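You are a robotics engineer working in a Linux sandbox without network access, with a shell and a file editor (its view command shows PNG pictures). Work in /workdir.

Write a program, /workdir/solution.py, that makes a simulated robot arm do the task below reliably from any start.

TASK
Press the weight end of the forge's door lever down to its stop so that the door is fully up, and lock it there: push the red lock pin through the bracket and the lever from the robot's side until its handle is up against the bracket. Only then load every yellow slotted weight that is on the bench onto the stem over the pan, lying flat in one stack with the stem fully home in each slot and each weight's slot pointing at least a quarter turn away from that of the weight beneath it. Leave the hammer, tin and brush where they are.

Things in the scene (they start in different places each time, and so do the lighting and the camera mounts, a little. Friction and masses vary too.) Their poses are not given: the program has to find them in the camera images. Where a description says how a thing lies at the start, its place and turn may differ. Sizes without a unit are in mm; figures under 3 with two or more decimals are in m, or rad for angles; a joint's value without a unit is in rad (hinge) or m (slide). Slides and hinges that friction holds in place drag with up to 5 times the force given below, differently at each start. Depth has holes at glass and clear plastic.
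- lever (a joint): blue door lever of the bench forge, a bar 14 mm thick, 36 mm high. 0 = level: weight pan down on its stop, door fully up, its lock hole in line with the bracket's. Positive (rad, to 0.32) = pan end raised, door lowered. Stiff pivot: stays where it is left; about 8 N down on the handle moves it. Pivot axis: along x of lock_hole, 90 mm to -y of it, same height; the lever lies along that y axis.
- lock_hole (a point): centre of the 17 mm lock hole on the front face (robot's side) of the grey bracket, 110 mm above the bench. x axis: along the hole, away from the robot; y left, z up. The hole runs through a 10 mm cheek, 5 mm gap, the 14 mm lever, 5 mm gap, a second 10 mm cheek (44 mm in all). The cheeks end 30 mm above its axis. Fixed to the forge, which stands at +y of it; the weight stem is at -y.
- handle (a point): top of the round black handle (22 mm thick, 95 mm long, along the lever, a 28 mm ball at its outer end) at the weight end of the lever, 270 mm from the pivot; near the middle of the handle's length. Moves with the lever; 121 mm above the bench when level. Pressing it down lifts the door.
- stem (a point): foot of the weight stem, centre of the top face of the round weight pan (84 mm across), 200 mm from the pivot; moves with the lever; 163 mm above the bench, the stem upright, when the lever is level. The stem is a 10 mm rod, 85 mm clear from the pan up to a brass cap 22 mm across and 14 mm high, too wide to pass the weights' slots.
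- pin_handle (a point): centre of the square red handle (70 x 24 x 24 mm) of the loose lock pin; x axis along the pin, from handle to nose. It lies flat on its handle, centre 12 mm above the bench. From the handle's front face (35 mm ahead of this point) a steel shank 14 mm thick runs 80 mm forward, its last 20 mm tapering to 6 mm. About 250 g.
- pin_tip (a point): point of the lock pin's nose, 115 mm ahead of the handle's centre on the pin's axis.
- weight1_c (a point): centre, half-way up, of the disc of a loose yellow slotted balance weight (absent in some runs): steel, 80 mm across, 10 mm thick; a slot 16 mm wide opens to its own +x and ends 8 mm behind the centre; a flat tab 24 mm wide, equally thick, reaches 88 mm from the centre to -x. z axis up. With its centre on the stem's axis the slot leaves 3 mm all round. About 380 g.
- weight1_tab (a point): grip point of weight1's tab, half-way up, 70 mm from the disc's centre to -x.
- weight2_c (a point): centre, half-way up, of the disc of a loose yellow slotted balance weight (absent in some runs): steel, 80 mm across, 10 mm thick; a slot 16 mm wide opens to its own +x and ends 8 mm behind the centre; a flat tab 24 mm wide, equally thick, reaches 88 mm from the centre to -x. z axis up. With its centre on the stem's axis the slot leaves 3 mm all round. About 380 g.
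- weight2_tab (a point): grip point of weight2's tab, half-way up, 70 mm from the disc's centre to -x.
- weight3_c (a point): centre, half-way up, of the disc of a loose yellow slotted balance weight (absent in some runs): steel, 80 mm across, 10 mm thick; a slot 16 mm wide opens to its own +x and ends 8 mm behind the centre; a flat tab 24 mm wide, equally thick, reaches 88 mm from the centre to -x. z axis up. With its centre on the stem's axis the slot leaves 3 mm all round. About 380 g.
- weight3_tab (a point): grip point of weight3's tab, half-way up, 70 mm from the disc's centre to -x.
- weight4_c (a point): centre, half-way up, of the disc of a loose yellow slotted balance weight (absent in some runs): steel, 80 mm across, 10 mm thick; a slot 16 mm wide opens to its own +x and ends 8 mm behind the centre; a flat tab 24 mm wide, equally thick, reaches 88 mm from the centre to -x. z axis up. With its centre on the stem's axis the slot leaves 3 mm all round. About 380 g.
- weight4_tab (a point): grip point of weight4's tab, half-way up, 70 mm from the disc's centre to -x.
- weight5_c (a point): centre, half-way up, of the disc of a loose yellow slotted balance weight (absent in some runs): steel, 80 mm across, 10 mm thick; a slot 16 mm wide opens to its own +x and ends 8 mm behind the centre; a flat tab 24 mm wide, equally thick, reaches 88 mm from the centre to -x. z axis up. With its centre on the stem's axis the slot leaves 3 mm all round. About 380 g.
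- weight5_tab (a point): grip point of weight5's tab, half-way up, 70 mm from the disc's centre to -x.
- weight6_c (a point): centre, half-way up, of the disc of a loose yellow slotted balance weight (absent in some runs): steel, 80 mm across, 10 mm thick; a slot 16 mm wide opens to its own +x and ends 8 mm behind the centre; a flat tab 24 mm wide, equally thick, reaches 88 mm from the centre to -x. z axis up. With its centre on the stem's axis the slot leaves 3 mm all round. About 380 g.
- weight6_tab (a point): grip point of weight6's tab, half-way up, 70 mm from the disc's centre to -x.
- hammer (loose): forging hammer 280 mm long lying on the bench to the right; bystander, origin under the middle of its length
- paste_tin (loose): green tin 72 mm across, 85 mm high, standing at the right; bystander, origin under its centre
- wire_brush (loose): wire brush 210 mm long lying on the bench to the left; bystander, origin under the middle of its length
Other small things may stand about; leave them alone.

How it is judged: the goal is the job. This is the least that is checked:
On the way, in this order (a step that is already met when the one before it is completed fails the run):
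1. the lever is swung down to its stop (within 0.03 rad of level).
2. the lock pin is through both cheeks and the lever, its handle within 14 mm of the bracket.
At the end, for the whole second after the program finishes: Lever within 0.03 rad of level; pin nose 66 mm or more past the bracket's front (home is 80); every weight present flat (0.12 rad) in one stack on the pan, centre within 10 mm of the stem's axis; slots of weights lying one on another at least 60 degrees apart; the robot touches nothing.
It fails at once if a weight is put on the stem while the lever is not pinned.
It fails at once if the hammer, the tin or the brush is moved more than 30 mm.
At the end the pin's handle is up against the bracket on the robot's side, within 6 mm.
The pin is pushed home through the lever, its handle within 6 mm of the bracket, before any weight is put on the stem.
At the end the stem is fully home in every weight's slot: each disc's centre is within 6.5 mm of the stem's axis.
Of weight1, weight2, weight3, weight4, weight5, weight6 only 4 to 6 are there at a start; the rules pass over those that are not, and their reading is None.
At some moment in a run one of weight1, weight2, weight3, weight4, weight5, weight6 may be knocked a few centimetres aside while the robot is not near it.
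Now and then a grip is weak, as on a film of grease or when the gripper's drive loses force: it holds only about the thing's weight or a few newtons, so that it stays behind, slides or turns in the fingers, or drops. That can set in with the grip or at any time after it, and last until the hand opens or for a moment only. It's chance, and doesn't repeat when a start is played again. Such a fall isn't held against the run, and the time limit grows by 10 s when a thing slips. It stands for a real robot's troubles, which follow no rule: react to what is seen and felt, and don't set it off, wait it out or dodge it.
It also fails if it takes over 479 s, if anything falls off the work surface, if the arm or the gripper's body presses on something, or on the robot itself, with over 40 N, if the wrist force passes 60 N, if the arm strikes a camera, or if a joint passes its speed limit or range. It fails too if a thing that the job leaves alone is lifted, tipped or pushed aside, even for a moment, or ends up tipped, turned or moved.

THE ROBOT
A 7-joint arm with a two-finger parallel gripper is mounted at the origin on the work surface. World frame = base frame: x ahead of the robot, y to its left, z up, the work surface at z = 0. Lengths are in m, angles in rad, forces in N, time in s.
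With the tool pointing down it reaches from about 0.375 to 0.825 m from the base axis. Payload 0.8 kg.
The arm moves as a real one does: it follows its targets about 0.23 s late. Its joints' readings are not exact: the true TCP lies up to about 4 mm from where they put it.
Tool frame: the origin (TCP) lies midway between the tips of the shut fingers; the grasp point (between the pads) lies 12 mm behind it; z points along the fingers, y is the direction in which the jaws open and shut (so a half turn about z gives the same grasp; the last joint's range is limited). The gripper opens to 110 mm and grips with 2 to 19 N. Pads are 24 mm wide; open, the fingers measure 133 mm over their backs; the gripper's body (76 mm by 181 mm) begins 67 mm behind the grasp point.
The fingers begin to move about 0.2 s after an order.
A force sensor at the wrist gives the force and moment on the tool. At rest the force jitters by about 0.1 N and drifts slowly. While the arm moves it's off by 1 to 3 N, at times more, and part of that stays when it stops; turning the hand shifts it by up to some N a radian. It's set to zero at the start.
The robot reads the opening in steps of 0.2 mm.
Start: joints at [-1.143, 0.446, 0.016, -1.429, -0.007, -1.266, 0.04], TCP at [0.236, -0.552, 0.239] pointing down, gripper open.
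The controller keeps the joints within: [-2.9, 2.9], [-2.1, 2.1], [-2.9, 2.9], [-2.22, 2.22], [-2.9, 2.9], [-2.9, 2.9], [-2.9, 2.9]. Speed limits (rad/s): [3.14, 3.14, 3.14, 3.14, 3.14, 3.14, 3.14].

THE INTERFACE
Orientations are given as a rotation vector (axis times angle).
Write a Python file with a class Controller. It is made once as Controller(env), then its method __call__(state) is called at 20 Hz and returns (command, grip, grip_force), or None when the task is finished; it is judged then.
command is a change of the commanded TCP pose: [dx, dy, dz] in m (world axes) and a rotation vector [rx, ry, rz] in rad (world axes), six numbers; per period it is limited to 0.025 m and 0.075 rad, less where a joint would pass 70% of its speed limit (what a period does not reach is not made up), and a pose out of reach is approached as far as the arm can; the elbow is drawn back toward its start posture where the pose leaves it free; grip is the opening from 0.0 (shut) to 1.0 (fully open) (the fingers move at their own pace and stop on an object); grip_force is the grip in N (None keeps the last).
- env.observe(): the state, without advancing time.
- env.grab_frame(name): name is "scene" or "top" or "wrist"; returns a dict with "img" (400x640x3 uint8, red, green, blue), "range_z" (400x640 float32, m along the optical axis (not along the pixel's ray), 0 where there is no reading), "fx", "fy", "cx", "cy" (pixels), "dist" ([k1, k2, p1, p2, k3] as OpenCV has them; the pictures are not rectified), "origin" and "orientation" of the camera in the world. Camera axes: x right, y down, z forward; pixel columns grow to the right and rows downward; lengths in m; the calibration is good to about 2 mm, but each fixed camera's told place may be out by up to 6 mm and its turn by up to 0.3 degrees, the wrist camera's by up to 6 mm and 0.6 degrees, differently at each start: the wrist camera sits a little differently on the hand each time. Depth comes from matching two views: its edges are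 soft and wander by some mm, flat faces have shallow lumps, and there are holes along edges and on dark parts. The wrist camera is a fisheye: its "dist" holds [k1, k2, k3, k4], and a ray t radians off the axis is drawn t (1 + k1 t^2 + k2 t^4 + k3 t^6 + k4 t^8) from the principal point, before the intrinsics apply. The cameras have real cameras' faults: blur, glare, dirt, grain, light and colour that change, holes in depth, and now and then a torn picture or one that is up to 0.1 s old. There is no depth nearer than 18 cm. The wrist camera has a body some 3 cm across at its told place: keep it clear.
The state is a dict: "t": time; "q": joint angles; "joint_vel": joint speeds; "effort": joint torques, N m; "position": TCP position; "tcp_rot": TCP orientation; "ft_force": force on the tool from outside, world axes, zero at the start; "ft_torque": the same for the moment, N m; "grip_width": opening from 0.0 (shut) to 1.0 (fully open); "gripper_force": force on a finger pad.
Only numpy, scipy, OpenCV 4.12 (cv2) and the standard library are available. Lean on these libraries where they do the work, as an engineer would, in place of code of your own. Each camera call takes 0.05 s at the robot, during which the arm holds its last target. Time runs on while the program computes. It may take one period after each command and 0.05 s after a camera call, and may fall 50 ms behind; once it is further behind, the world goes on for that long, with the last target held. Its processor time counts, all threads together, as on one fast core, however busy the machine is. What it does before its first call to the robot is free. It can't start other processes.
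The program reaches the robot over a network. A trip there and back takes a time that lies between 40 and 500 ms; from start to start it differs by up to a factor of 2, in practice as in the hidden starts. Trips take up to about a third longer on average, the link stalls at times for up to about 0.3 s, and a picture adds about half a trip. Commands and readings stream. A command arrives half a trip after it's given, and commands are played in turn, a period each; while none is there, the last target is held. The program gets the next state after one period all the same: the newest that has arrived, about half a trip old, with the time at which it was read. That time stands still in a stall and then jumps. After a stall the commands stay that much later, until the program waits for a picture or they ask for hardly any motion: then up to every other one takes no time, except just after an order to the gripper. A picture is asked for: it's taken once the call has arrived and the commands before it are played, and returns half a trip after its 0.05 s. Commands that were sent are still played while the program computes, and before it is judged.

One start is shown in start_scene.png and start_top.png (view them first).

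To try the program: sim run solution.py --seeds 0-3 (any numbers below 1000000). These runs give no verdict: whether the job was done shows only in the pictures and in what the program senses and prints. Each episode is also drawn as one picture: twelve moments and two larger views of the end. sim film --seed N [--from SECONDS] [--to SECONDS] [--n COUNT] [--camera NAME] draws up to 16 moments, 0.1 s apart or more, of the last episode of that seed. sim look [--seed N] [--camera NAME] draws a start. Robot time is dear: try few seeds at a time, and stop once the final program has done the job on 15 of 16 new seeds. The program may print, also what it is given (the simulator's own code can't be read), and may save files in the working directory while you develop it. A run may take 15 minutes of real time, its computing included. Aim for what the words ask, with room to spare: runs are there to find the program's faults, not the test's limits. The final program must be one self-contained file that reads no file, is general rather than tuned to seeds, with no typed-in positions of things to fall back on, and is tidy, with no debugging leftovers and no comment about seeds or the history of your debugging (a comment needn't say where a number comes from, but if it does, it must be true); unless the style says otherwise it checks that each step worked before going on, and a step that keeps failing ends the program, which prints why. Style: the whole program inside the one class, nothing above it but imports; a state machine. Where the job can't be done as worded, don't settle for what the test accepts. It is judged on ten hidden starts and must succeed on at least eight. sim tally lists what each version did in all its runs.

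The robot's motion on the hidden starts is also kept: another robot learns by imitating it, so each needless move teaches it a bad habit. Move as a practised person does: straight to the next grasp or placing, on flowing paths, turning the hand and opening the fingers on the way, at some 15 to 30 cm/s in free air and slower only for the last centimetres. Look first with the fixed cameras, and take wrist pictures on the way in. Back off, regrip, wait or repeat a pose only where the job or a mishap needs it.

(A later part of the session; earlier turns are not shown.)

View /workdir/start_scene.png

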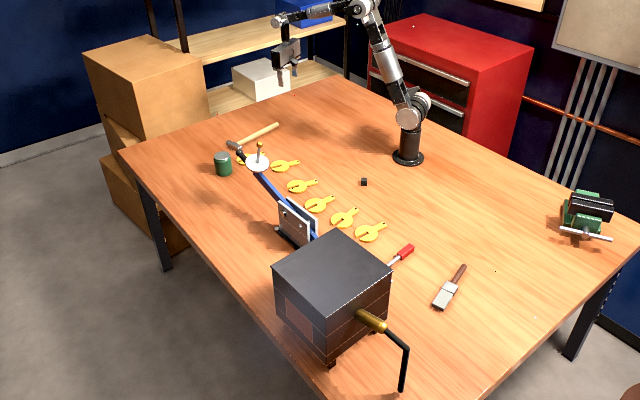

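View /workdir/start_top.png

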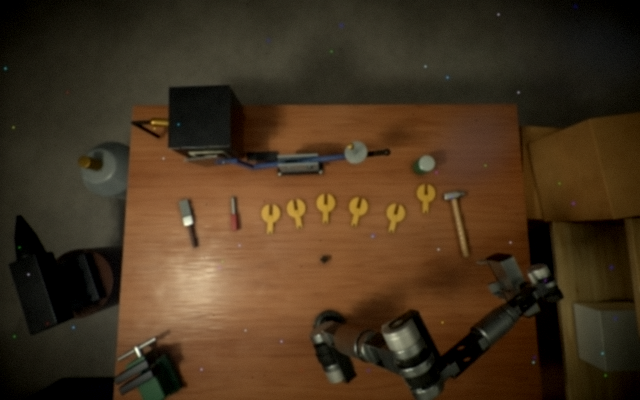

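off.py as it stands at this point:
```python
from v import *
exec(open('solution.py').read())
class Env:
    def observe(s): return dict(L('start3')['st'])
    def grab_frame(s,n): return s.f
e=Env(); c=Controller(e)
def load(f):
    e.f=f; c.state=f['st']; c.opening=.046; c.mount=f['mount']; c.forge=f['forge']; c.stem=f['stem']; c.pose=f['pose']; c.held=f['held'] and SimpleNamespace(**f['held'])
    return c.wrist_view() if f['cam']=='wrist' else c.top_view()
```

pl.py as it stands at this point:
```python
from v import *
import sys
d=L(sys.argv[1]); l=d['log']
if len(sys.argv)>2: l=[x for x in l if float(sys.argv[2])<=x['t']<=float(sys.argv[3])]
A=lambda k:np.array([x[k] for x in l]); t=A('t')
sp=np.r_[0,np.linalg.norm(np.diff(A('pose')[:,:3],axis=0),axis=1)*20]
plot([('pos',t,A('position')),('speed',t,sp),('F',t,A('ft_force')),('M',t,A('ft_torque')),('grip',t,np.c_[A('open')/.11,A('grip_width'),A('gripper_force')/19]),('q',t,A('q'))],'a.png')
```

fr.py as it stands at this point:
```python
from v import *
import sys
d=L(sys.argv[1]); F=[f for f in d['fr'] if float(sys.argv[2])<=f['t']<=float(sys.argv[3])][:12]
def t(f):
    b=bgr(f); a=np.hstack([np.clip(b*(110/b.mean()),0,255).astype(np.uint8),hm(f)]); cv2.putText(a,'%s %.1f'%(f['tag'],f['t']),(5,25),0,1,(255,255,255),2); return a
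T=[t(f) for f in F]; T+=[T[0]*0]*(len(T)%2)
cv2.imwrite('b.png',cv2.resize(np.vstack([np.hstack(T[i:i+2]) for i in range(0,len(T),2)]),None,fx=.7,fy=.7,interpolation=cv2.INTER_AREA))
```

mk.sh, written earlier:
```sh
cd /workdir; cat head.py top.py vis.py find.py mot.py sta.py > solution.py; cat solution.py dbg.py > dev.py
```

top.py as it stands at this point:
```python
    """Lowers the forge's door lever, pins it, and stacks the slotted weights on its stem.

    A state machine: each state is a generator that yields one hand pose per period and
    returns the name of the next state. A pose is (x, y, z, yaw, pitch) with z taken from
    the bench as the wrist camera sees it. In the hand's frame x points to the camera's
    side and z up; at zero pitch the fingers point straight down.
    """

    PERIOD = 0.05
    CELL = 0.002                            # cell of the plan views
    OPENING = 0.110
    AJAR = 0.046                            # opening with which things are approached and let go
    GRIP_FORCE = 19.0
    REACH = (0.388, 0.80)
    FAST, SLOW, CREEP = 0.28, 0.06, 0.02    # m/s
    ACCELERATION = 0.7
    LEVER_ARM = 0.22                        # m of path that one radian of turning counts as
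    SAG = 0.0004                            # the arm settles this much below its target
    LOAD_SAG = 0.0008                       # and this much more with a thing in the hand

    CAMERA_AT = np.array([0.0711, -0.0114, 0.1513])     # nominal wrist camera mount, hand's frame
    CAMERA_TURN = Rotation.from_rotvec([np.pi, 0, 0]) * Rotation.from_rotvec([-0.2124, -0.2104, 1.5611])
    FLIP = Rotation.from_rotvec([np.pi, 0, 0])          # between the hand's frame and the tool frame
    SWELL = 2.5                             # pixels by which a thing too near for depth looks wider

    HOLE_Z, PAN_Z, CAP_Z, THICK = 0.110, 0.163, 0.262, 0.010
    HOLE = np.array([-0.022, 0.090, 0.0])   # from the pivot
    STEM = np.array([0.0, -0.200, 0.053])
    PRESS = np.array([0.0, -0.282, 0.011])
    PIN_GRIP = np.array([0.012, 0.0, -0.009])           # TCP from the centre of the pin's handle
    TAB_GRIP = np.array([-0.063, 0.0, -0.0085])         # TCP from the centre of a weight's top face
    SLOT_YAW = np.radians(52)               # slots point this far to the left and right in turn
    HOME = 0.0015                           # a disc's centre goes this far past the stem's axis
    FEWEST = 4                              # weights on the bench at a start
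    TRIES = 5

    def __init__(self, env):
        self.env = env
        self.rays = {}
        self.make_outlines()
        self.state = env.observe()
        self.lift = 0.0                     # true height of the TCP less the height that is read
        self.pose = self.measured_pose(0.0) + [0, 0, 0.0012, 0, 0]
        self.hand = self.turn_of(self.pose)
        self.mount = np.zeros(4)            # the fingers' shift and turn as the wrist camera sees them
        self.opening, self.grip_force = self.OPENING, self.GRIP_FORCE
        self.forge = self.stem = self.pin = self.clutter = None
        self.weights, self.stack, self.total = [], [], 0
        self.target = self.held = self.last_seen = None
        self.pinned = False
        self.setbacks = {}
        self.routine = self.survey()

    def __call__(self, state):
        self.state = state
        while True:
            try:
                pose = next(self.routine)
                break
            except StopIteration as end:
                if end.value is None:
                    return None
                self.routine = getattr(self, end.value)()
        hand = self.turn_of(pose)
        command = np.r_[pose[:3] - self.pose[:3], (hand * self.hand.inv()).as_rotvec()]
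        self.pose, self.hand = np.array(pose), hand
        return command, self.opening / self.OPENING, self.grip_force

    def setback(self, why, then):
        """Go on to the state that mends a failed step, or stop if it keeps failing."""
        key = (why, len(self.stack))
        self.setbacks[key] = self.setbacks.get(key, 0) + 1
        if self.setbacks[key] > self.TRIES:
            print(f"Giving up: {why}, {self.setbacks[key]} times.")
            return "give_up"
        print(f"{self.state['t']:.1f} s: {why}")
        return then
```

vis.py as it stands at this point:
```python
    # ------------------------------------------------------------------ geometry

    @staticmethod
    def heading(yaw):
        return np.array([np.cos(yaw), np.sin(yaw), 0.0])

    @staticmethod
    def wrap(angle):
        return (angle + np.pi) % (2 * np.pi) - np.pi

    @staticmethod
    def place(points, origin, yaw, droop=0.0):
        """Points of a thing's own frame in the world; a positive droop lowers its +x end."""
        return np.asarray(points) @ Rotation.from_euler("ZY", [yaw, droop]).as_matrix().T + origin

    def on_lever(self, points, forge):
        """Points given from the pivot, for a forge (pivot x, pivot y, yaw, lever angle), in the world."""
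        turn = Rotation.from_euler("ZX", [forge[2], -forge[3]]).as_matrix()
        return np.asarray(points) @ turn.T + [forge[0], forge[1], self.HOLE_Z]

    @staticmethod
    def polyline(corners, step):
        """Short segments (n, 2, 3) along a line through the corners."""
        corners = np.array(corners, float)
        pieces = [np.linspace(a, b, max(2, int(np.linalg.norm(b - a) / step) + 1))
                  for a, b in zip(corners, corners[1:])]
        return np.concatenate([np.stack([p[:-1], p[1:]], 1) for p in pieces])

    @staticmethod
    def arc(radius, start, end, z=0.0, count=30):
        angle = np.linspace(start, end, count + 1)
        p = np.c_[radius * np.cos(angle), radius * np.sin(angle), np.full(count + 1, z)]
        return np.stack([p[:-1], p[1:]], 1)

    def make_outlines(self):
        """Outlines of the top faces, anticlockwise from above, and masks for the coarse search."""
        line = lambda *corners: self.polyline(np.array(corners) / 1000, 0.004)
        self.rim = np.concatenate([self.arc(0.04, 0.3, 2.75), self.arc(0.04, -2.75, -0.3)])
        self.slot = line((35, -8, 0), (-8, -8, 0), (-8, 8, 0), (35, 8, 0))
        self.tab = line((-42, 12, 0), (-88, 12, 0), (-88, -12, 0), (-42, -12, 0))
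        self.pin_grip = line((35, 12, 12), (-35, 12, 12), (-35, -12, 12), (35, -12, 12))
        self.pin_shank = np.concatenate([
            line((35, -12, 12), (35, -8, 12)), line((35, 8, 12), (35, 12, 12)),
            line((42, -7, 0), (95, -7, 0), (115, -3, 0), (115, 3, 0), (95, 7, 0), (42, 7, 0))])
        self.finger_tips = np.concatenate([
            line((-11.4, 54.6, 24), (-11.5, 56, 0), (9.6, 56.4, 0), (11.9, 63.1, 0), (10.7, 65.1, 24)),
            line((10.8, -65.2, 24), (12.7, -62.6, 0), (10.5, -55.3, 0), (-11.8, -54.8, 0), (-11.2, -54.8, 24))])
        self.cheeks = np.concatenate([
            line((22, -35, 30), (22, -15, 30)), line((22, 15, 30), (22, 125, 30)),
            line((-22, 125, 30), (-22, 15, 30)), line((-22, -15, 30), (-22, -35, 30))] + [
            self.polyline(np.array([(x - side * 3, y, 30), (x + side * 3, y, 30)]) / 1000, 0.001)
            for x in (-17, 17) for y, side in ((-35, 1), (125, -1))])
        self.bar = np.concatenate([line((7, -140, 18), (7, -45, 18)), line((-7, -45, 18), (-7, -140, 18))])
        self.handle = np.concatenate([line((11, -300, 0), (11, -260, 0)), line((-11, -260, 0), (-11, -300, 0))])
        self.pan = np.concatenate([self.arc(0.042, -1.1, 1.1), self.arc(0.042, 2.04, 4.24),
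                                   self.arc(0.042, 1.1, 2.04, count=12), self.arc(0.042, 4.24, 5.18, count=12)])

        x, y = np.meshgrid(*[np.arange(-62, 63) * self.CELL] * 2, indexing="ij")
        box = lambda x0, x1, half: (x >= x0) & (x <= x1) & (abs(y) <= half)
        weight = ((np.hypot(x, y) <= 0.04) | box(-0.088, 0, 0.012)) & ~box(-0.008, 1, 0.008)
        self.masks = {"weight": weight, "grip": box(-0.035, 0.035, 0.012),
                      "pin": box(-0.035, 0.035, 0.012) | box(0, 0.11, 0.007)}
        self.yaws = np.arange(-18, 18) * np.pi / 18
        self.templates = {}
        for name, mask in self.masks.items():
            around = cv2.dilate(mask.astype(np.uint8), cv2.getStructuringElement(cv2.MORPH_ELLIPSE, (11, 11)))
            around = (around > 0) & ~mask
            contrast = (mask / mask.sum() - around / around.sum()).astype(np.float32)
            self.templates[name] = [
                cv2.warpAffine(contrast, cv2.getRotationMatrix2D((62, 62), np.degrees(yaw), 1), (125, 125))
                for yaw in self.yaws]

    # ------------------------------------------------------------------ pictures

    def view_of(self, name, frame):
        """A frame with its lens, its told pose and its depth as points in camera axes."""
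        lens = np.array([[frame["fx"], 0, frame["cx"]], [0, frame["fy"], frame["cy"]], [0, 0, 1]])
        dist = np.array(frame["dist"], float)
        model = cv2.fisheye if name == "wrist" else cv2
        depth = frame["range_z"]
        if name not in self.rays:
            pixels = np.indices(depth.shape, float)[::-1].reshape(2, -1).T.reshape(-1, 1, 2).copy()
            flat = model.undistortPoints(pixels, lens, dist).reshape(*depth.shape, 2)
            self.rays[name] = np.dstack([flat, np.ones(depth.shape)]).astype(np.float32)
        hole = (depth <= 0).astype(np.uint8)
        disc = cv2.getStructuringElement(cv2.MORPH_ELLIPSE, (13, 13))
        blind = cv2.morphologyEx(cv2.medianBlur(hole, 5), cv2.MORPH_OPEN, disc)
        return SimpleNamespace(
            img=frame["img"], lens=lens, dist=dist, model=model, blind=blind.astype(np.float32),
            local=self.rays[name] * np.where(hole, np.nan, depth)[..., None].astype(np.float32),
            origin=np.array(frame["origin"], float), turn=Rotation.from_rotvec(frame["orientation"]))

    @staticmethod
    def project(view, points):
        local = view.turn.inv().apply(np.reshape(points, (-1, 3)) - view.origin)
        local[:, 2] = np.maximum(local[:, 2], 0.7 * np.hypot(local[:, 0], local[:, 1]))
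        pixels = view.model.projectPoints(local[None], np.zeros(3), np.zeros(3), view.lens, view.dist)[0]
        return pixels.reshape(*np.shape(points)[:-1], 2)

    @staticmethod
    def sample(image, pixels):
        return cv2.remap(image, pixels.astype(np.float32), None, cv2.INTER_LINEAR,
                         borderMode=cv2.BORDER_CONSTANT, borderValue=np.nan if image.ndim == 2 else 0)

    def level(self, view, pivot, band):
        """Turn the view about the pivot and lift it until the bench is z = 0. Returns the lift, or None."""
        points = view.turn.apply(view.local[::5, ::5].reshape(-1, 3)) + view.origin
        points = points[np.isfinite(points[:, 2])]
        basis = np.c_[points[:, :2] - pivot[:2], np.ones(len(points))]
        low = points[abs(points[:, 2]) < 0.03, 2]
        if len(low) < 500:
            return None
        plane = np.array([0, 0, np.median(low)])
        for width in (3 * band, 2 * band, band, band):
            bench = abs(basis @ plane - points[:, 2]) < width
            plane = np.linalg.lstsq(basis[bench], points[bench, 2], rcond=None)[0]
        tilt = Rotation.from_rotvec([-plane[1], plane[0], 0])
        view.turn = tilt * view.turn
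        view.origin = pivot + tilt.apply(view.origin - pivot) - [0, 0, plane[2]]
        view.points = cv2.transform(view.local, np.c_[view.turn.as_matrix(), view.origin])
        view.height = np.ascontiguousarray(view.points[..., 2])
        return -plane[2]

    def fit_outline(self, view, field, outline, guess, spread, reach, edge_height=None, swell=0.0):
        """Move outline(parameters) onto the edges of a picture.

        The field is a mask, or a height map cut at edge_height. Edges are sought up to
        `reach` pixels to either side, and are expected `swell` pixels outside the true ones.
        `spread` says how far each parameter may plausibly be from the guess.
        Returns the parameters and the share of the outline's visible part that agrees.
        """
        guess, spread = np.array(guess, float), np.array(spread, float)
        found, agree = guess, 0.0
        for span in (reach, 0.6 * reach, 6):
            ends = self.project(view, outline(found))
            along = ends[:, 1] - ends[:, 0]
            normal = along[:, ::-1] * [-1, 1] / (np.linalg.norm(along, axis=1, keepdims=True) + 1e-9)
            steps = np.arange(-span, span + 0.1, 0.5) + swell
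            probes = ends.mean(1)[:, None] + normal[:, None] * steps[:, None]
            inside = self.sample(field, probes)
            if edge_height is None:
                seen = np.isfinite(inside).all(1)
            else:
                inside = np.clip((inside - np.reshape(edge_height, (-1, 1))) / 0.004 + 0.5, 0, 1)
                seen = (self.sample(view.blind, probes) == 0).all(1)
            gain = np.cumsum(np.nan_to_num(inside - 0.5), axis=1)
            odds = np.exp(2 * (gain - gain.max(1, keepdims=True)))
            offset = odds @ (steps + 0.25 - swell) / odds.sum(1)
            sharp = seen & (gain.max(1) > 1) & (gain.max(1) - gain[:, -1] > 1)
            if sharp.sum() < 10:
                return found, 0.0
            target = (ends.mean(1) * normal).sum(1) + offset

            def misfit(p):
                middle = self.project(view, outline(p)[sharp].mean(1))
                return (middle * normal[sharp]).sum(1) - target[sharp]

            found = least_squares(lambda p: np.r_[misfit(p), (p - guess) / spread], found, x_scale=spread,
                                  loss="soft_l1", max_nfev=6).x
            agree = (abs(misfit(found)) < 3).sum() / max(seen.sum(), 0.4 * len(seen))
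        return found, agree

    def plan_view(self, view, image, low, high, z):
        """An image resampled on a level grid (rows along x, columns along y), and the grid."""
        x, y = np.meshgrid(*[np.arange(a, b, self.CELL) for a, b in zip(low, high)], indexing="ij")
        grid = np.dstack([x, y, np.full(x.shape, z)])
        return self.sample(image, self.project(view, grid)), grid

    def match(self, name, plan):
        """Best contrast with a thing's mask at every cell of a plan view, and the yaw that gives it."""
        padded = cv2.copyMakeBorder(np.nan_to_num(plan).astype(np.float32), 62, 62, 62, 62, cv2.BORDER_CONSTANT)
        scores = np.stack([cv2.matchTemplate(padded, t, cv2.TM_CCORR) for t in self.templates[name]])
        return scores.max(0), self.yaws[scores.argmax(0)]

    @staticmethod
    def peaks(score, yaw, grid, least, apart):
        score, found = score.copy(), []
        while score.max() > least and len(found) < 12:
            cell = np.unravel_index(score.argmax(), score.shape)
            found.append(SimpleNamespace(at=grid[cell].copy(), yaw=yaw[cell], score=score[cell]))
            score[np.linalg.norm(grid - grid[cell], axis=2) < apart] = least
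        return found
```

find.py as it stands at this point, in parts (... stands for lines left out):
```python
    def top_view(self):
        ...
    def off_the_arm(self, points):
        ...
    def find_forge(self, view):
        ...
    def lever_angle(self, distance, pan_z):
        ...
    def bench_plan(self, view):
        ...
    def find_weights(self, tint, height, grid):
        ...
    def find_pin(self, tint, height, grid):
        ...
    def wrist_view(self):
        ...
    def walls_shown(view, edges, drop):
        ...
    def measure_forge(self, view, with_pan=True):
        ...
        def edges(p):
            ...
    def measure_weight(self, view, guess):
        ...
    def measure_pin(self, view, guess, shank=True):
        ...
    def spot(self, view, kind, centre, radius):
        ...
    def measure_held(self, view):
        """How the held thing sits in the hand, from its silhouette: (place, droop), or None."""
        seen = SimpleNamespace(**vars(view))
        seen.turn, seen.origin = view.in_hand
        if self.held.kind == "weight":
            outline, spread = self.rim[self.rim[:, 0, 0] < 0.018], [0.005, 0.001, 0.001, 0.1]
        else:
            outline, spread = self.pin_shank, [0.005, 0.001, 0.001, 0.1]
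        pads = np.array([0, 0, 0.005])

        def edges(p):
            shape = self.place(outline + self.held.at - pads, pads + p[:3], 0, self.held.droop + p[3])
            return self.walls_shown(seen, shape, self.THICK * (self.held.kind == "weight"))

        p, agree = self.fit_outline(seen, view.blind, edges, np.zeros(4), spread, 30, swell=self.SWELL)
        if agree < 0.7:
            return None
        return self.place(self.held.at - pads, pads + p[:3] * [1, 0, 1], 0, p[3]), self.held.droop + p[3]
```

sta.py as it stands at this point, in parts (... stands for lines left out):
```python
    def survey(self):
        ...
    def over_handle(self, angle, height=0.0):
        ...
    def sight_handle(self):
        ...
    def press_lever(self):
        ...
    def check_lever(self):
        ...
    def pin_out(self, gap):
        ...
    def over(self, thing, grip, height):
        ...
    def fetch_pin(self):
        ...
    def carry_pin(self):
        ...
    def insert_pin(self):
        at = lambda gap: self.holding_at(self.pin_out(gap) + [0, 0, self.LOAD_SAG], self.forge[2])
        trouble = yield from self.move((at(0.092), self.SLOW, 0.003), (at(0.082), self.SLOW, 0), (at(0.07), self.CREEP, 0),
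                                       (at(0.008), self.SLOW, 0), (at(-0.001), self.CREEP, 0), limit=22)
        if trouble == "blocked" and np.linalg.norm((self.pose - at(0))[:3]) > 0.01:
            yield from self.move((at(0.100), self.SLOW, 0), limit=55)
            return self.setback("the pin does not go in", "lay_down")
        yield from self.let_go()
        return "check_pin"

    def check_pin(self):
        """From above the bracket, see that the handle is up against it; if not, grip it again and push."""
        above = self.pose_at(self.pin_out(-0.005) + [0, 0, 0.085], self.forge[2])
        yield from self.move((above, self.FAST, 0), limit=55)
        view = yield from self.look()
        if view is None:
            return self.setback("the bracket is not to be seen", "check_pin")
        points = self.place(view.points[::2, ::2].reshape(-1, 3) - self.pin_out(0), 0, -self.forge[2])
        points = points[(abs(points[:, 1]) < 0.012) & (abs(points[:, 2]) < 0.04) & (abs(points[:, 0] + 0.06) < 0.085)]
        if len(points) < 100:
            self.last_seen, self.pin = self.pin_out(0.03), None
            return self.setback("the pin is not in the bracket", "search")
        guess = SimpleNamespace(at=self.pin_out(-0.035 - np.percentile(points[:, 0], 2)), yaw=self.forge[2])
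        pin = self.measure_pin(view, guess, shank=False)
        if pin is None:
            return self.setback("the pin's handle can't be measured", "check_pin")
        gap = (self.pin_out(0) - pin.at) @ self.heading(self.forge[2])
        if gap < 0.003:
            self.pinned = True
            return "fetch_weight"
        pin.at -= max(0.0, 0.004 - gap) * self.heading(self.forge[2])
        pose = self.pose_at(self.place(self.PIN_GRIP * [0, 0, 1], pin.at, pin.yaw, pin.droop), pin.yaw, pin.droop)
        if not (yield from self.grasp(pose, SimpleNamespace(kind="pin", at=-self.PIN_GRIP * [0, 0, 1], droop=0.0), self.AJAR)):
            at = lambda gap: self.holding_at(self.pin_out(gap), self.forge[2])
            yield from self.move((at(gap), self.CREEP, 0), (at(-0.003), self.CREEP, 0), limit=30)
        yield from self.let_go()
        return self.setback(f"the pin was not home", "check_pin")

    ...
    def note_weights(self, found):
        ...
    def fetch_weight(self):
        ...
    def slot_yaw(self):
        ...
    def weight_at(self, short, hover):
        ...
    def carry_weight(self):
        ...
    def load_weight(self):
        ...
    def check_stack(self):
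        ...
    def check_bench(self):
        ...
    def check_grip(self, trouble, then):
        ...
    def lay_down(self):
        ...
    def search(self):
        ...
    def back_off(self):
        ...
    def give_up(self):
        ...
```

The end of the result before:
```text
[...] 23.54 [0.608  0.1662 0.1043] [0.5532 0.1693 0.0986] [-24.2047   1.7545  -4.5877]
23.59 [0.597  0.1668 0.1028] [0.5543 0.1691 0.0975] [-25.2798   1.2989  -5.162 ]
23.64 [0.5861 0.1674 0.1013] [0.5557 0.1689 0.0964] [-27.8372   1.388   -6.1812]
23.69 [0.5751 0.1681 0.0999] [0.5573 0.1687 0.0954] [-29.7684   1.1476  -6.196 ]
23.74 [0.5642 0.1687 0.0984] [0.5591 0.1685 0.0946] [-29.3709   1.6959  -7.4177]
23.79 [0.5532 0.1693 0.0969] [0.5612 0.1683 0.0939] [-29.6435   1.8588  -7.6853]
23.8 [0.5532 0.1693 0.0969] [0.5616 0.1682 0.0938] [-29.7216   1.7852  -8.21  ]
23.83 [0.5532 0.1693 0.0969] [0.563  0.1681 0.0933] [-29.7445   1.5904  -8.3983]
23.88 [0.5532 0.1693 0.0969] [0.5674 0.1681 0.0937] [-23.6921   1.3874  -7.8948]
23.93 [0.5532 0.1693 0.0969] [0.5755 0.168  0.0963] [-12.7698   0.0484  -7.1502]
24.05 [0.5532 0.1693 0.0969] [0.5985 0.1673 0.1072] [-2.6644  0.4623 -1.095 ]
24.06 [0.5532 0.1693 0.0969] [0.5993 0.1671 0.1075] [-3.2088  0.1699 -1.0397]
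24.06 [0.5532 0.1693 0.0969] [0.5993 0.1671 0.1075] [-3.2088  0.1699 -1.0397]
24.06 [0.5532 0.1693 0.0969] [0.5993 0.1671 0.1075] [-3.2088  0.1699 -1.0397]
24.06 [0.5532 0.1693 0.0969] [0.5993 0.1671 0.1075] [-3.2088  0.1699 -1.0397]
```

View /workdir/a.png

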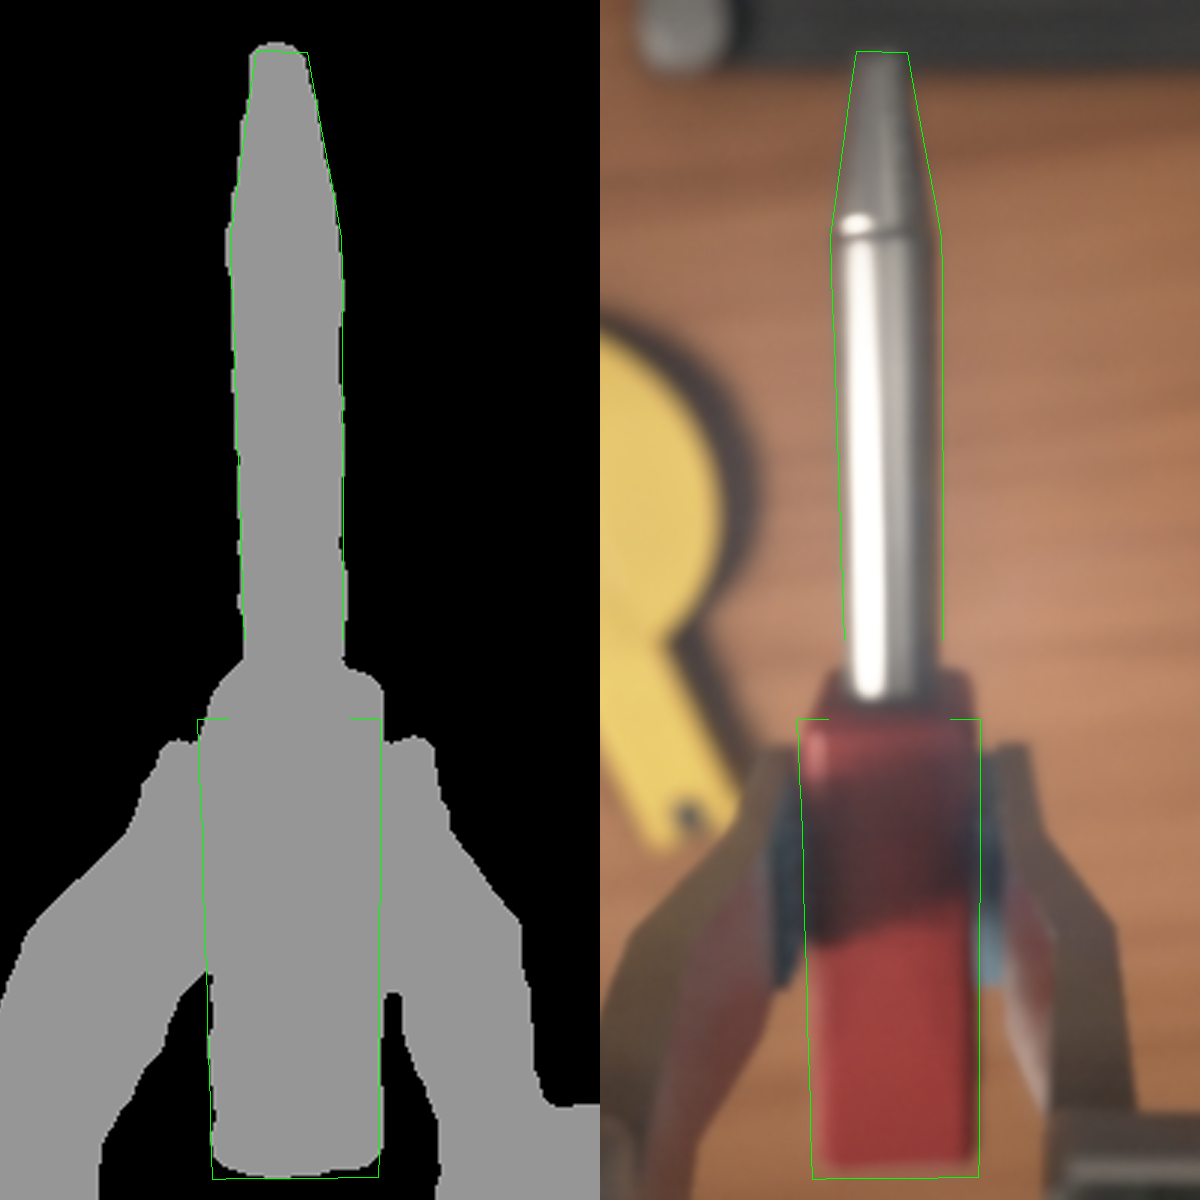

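```bash
cd /workdir; cat > ed.py <<'E'
def rep(fn,*prs):
    s=open(fn).read()
    for a,b in zip(prs[::2],prs[1::2]):
        assert a in s,(fn,a); s=s.replace(a,b)
    open(fn,'w').write(s)
def between(fn,a,b,new):
    s=open(fn).read(); i=s.index(a); j=s.index(b,i) if b else len(s); open(fn,'w').write(s[:i]+new+s[j:])
E
python3 - <<'E'
from ed import *
rep('top.py',"    SWELL = 2.5                             # pixels by which a thing too near for depth looks wider\n","")
rep('vis.py',", swell=0.0","",", and are expected `swell` pixels outside the true ones","",", 0.5) + swell",", 0.5)"," - swell)",")")
between('vis.py',"        self.pin_shank =","        self.finger_tips",'''        self.pin_shank = line((42, -7, 0), (95, -7, 0), (115, -3, 0), (115, 3, 0), (95, 7, 0), (42, 7, 0))
        fine = lambda *corners: self.polyline(np.array(corners) / 1000, 0.001)
        self.pin_ends = np.concatenate([fine((-35, 9, 12), (-35, -9, 12)), fine((35, -11, -12), (35, -9, -12)),
                                        fine((115, -2.5, 0), (115, 2.5, 0))])
''')
rep('vis.py',"self.polyline(np.array([(x - side * 3, y, 30), (x + side * 3, y, 30)]) / 1000, 0.001)","fine((x - side * 3, y, 30), (x + side * 3, y, 30))")
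rep('find.py',", swell=self.SWELL","","outline, spread = self.pin_shank, [0.005, 0.001, 0.001, 0.1]","outline, spread = np.concatenate([self.pin_shank, self.pin_ends]), [0.005, 0.001, 0.001, 0.03]")
rep('sta.py',", swell=self.SWELL","","(at(0.07), self.CREEP, 0),","(at(0.07), 2 * self.CREEP, 0),","(at(0.008), self.SLOW, 0), (at(-0.001), self.CREEP, 0)","(at(0.004), self.SLOW, 0), (at(-0.007), 1.5 * self.CREEP, 0)",
"""        yield from self.let_go()
        return "check_pin\"""","""        yield from self.hold(4)
        yield from self.move((at(0.0), self.SLOW, 0), limit=55)
        yield from self.let_go()
        return "check_pin\"""","at(-0.003), self.CREEP","at(-0.008), self.CREEP")
E
sh mk.sh; python3 -c "
from off import *
d=L('r862c'); f=d['fr'][-1]; v=load(f); print(c.measure_held(v))"; sim run dev.py --seeds 0; cat d/r*.txt;python3 pl.py r862c; python3 fr.py r862c 20 100
```

View /workdir/a.png

View /workdir/b.png

```text
(array([-0.0123,  0.    ,  0.0126]), np.float64(-0.015971202025801927))
seed 0: ran (76.52 s, 1.38 s of it while the program computed)
  peaks (forces smoothed over 0.04 s; joint_speed as a share of its limit): {'wrist_N': 28.25, 'joint_speed': 0.35}
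  printed:
    Done: lever pinned, 4 weights on the stem.
    log r862c
seed 0 drawn, picture: /workdir/pics/film_9_0.png
1 run
4.2 sight_handle forge [ 0.6641  0.0679 -0.0865  0.2778] [ 0.6651  0.0675 -0.1058  0.2767] mount [-4.2 -2.3  0.2  5.1] lift -1.5
12.3 check_lever forge [ 0.6651  0.0675 -0.1058  0.    ] [ 0.6641  0.07   -0.1045  0.0038] mount [-4.2 -2.3  0.2  5.1] lift -1.6
15.9 fetch_pin grasp [0.435 0.449 0.012] [ 0.09 -0.    0.  ] (array([ 0.447,  0.45 ,  0.004,  0.086, -0.003]), 0.046) lift -2.0
20.4 carry_pin held (array([-0.1,  0. ,  1.1]), np.float64(0.012)) w 23.9
25.5 check_pin pin [-0.6  0.8 -3.9] (np.float64(0.006), np.float64(-0.083))
28.6 fetch_weight grasp [ 0.523 -0.207  0.01 ] [ 0.11 -0.    0.  ] (array([ 0.46 , -0.214,  0.002,  0.107, -0.002]), 0.046) lift -1.9
33.1 carry_weight held (array([-0.3,  0. ,  1. ]), np.float64(-0.016)) w 23.9
37.1 check_stack cap-stem [ 1.8 -0.5] 1.0 lift -1.8
37.1 check_stack STACK [  0.3   0.4 173.8] [ 5.1839e+01 -1.0000e-03  2.0000e-03]
39.9 fetch_weight grasp [0.503 0.005 0.01 ] [-0.06  0.    0.  ] (array([ 0.44 ,  0.009,  0.002, -0.059,  0.001]), 0.046) lift -1.9
44.2 carry_weight held (array([ 0.3,  0. , -1.2]), np.float64(0.02)) w 23.9
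48.2 check_stack cap-stem [-0.1 -0.4] 1.0 lift -1.8
48.2 check_stack STACK [  2.1   1.3 183.8] [-5.217e+01  1.000e-03  4.000e-03]
51.5 fetch_weight grasp [ 0.48 -0.38  0.01] [ 0.2  0.  -0. ] (array([ 0.419, -0.393,  0.002,  0.2  ,  0.001]), 0.046) lift -2.0
56.1 carry_weight held (array([0.8, 0. , 0.7]), np.float64(-0.012)) w 23.9
60.0 check_stack cap-stem [0.8 0.2] 1.0 lift -1.8
60.0 check_stack STACK [6.000e-01 1.000e-01 1.938e+02] [ 5.2319e+01  0.0000e+00 -2.0000e-03]
63.3 fetch_weight grasp [0.559 0.259 0.01 ] [ 0.27  0.   -0.  ] (array([0.498, 0.243, 0.002, 0.267, 0.   ]), 0.046) lift -2.0
68.6 carry_weight held (array([0.2, 0. , 1.5]), np.float64(-0.018)) w 23.9
72.7 check_stack cap-stem [-0.6 -0.2] 1.0 lift -1.7
72.7 check_stack STACK [  2.7   1.  203.9] [-5.2658e+01 -0.0000e+00 -1.0000e-03]
```

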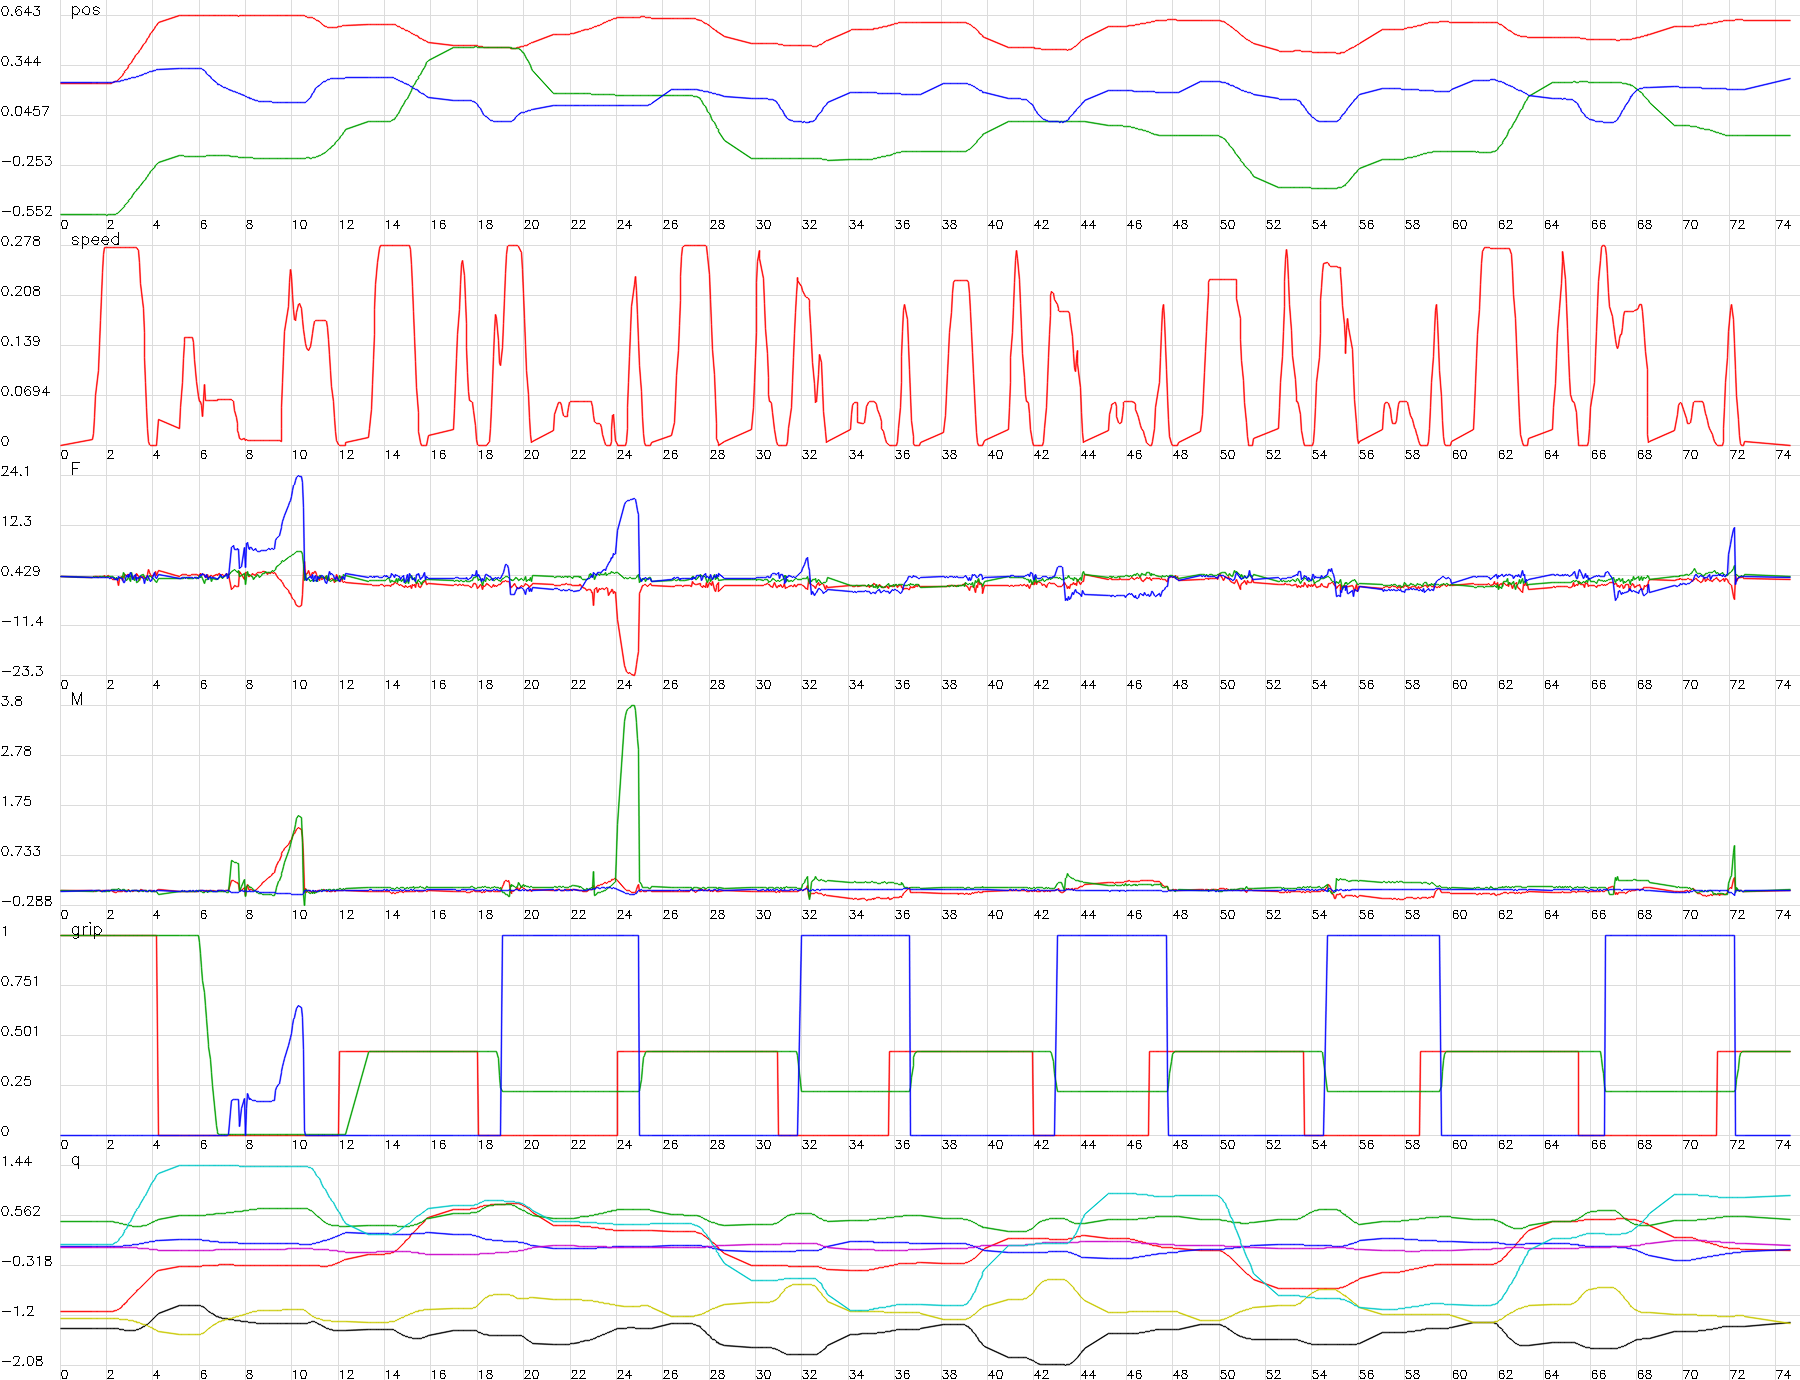

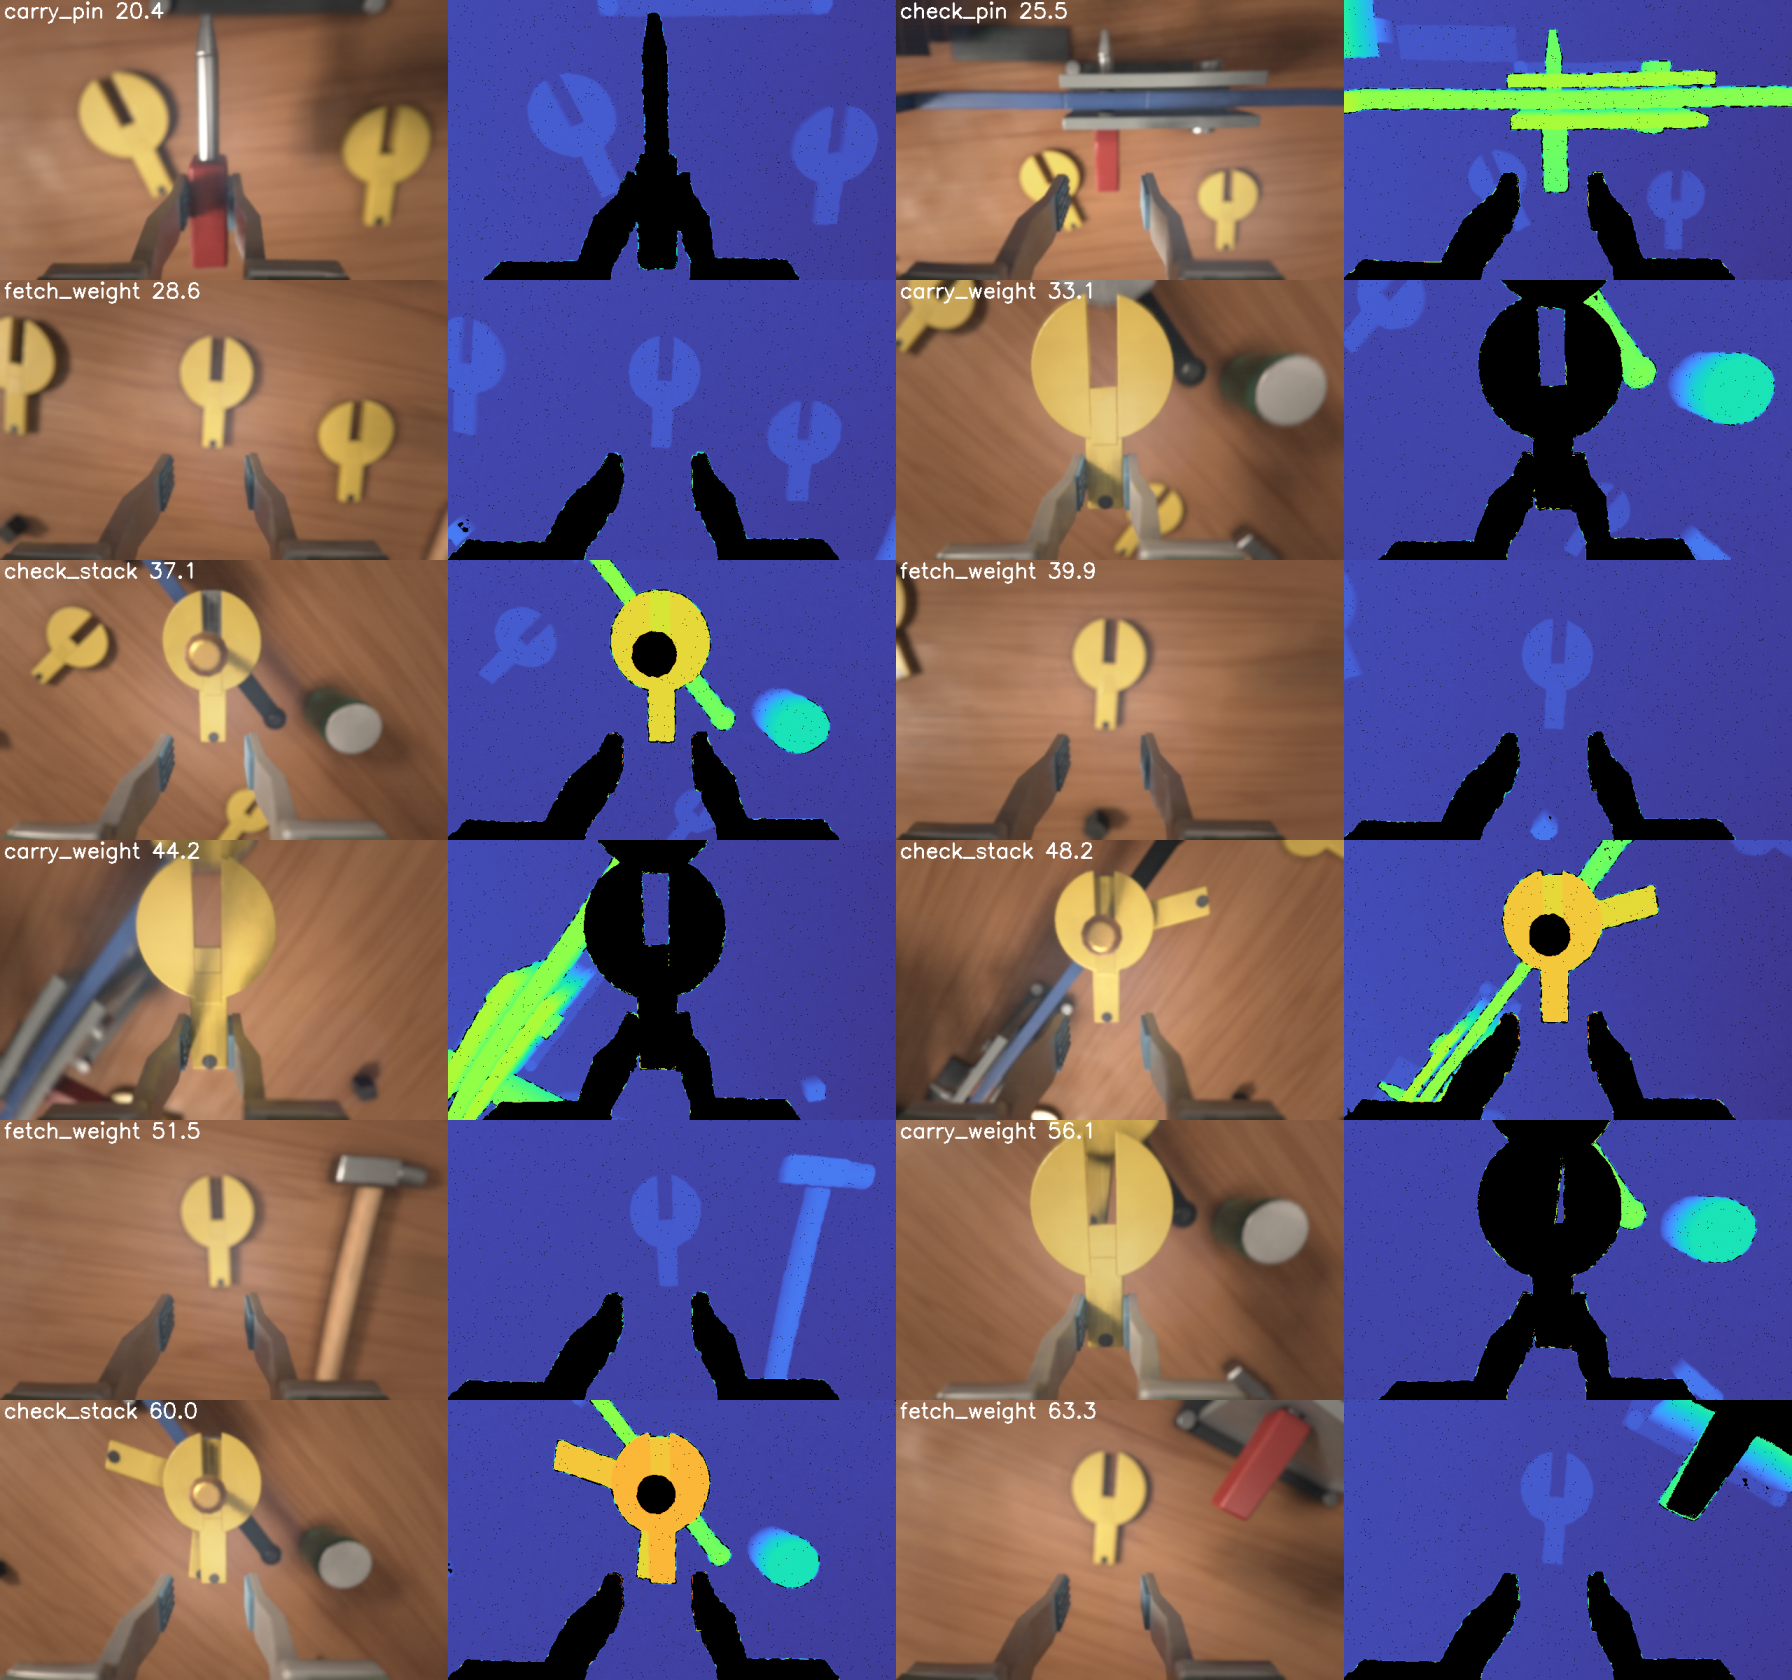

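```bash
cd /workdir; cat > tabs.py <<'E'
from off import *
import sys
d=L(sys.argv[1]); ims=[]
for f in d['fr']:
  if f['tag']=='check_stack':
    v=load(f); P=v.points.reshape(-1,3)-np.r_[c.stem[:2],0]; r=np.hypot(P[:,0],P[:,1]); a=np.degrees(c.wrap(np.arctan2(-P[:,1],-P[:,0])-c.forge[2])); o=[]
    for k in range(6):
      m=(r>.06)&(r<.082)&(abs(P[:,2]-.1735-.01*k)<.002)
      if m.sum()>60: o.append((k,int(m.sum()),np.percentile(a[m],[3,97]).round(1).tolist()))
    print(round(f['t'],1),o); ims.append(hm(f,.15,.23)[:300,120:500])
cv2.imwrite('b.png',np.hstack(ims))
E
python3 tabs.py r862c; python3 pl.py r862c 42 50
```

View /workdir/b.png

View /workdir/pics/film_9_0.png

```text
37.1 [(0, 1147, [44.1, 61.4])]
48.2 [(0, 1508, [43.0, 59.8]), (1, 1142, [-61.7, -44.4])]
60.0 [(0, 380, [-42.8, 40.9]), (1, 1584, [-62.5, -45.3]), (2, 1174, [43.6, 61.3])]
72.7 [(0, 424, [32.5, 40.6]), (2, 1551, [42.7, 60.3]), (3, 1114, [-61.7, -44.6])]
```

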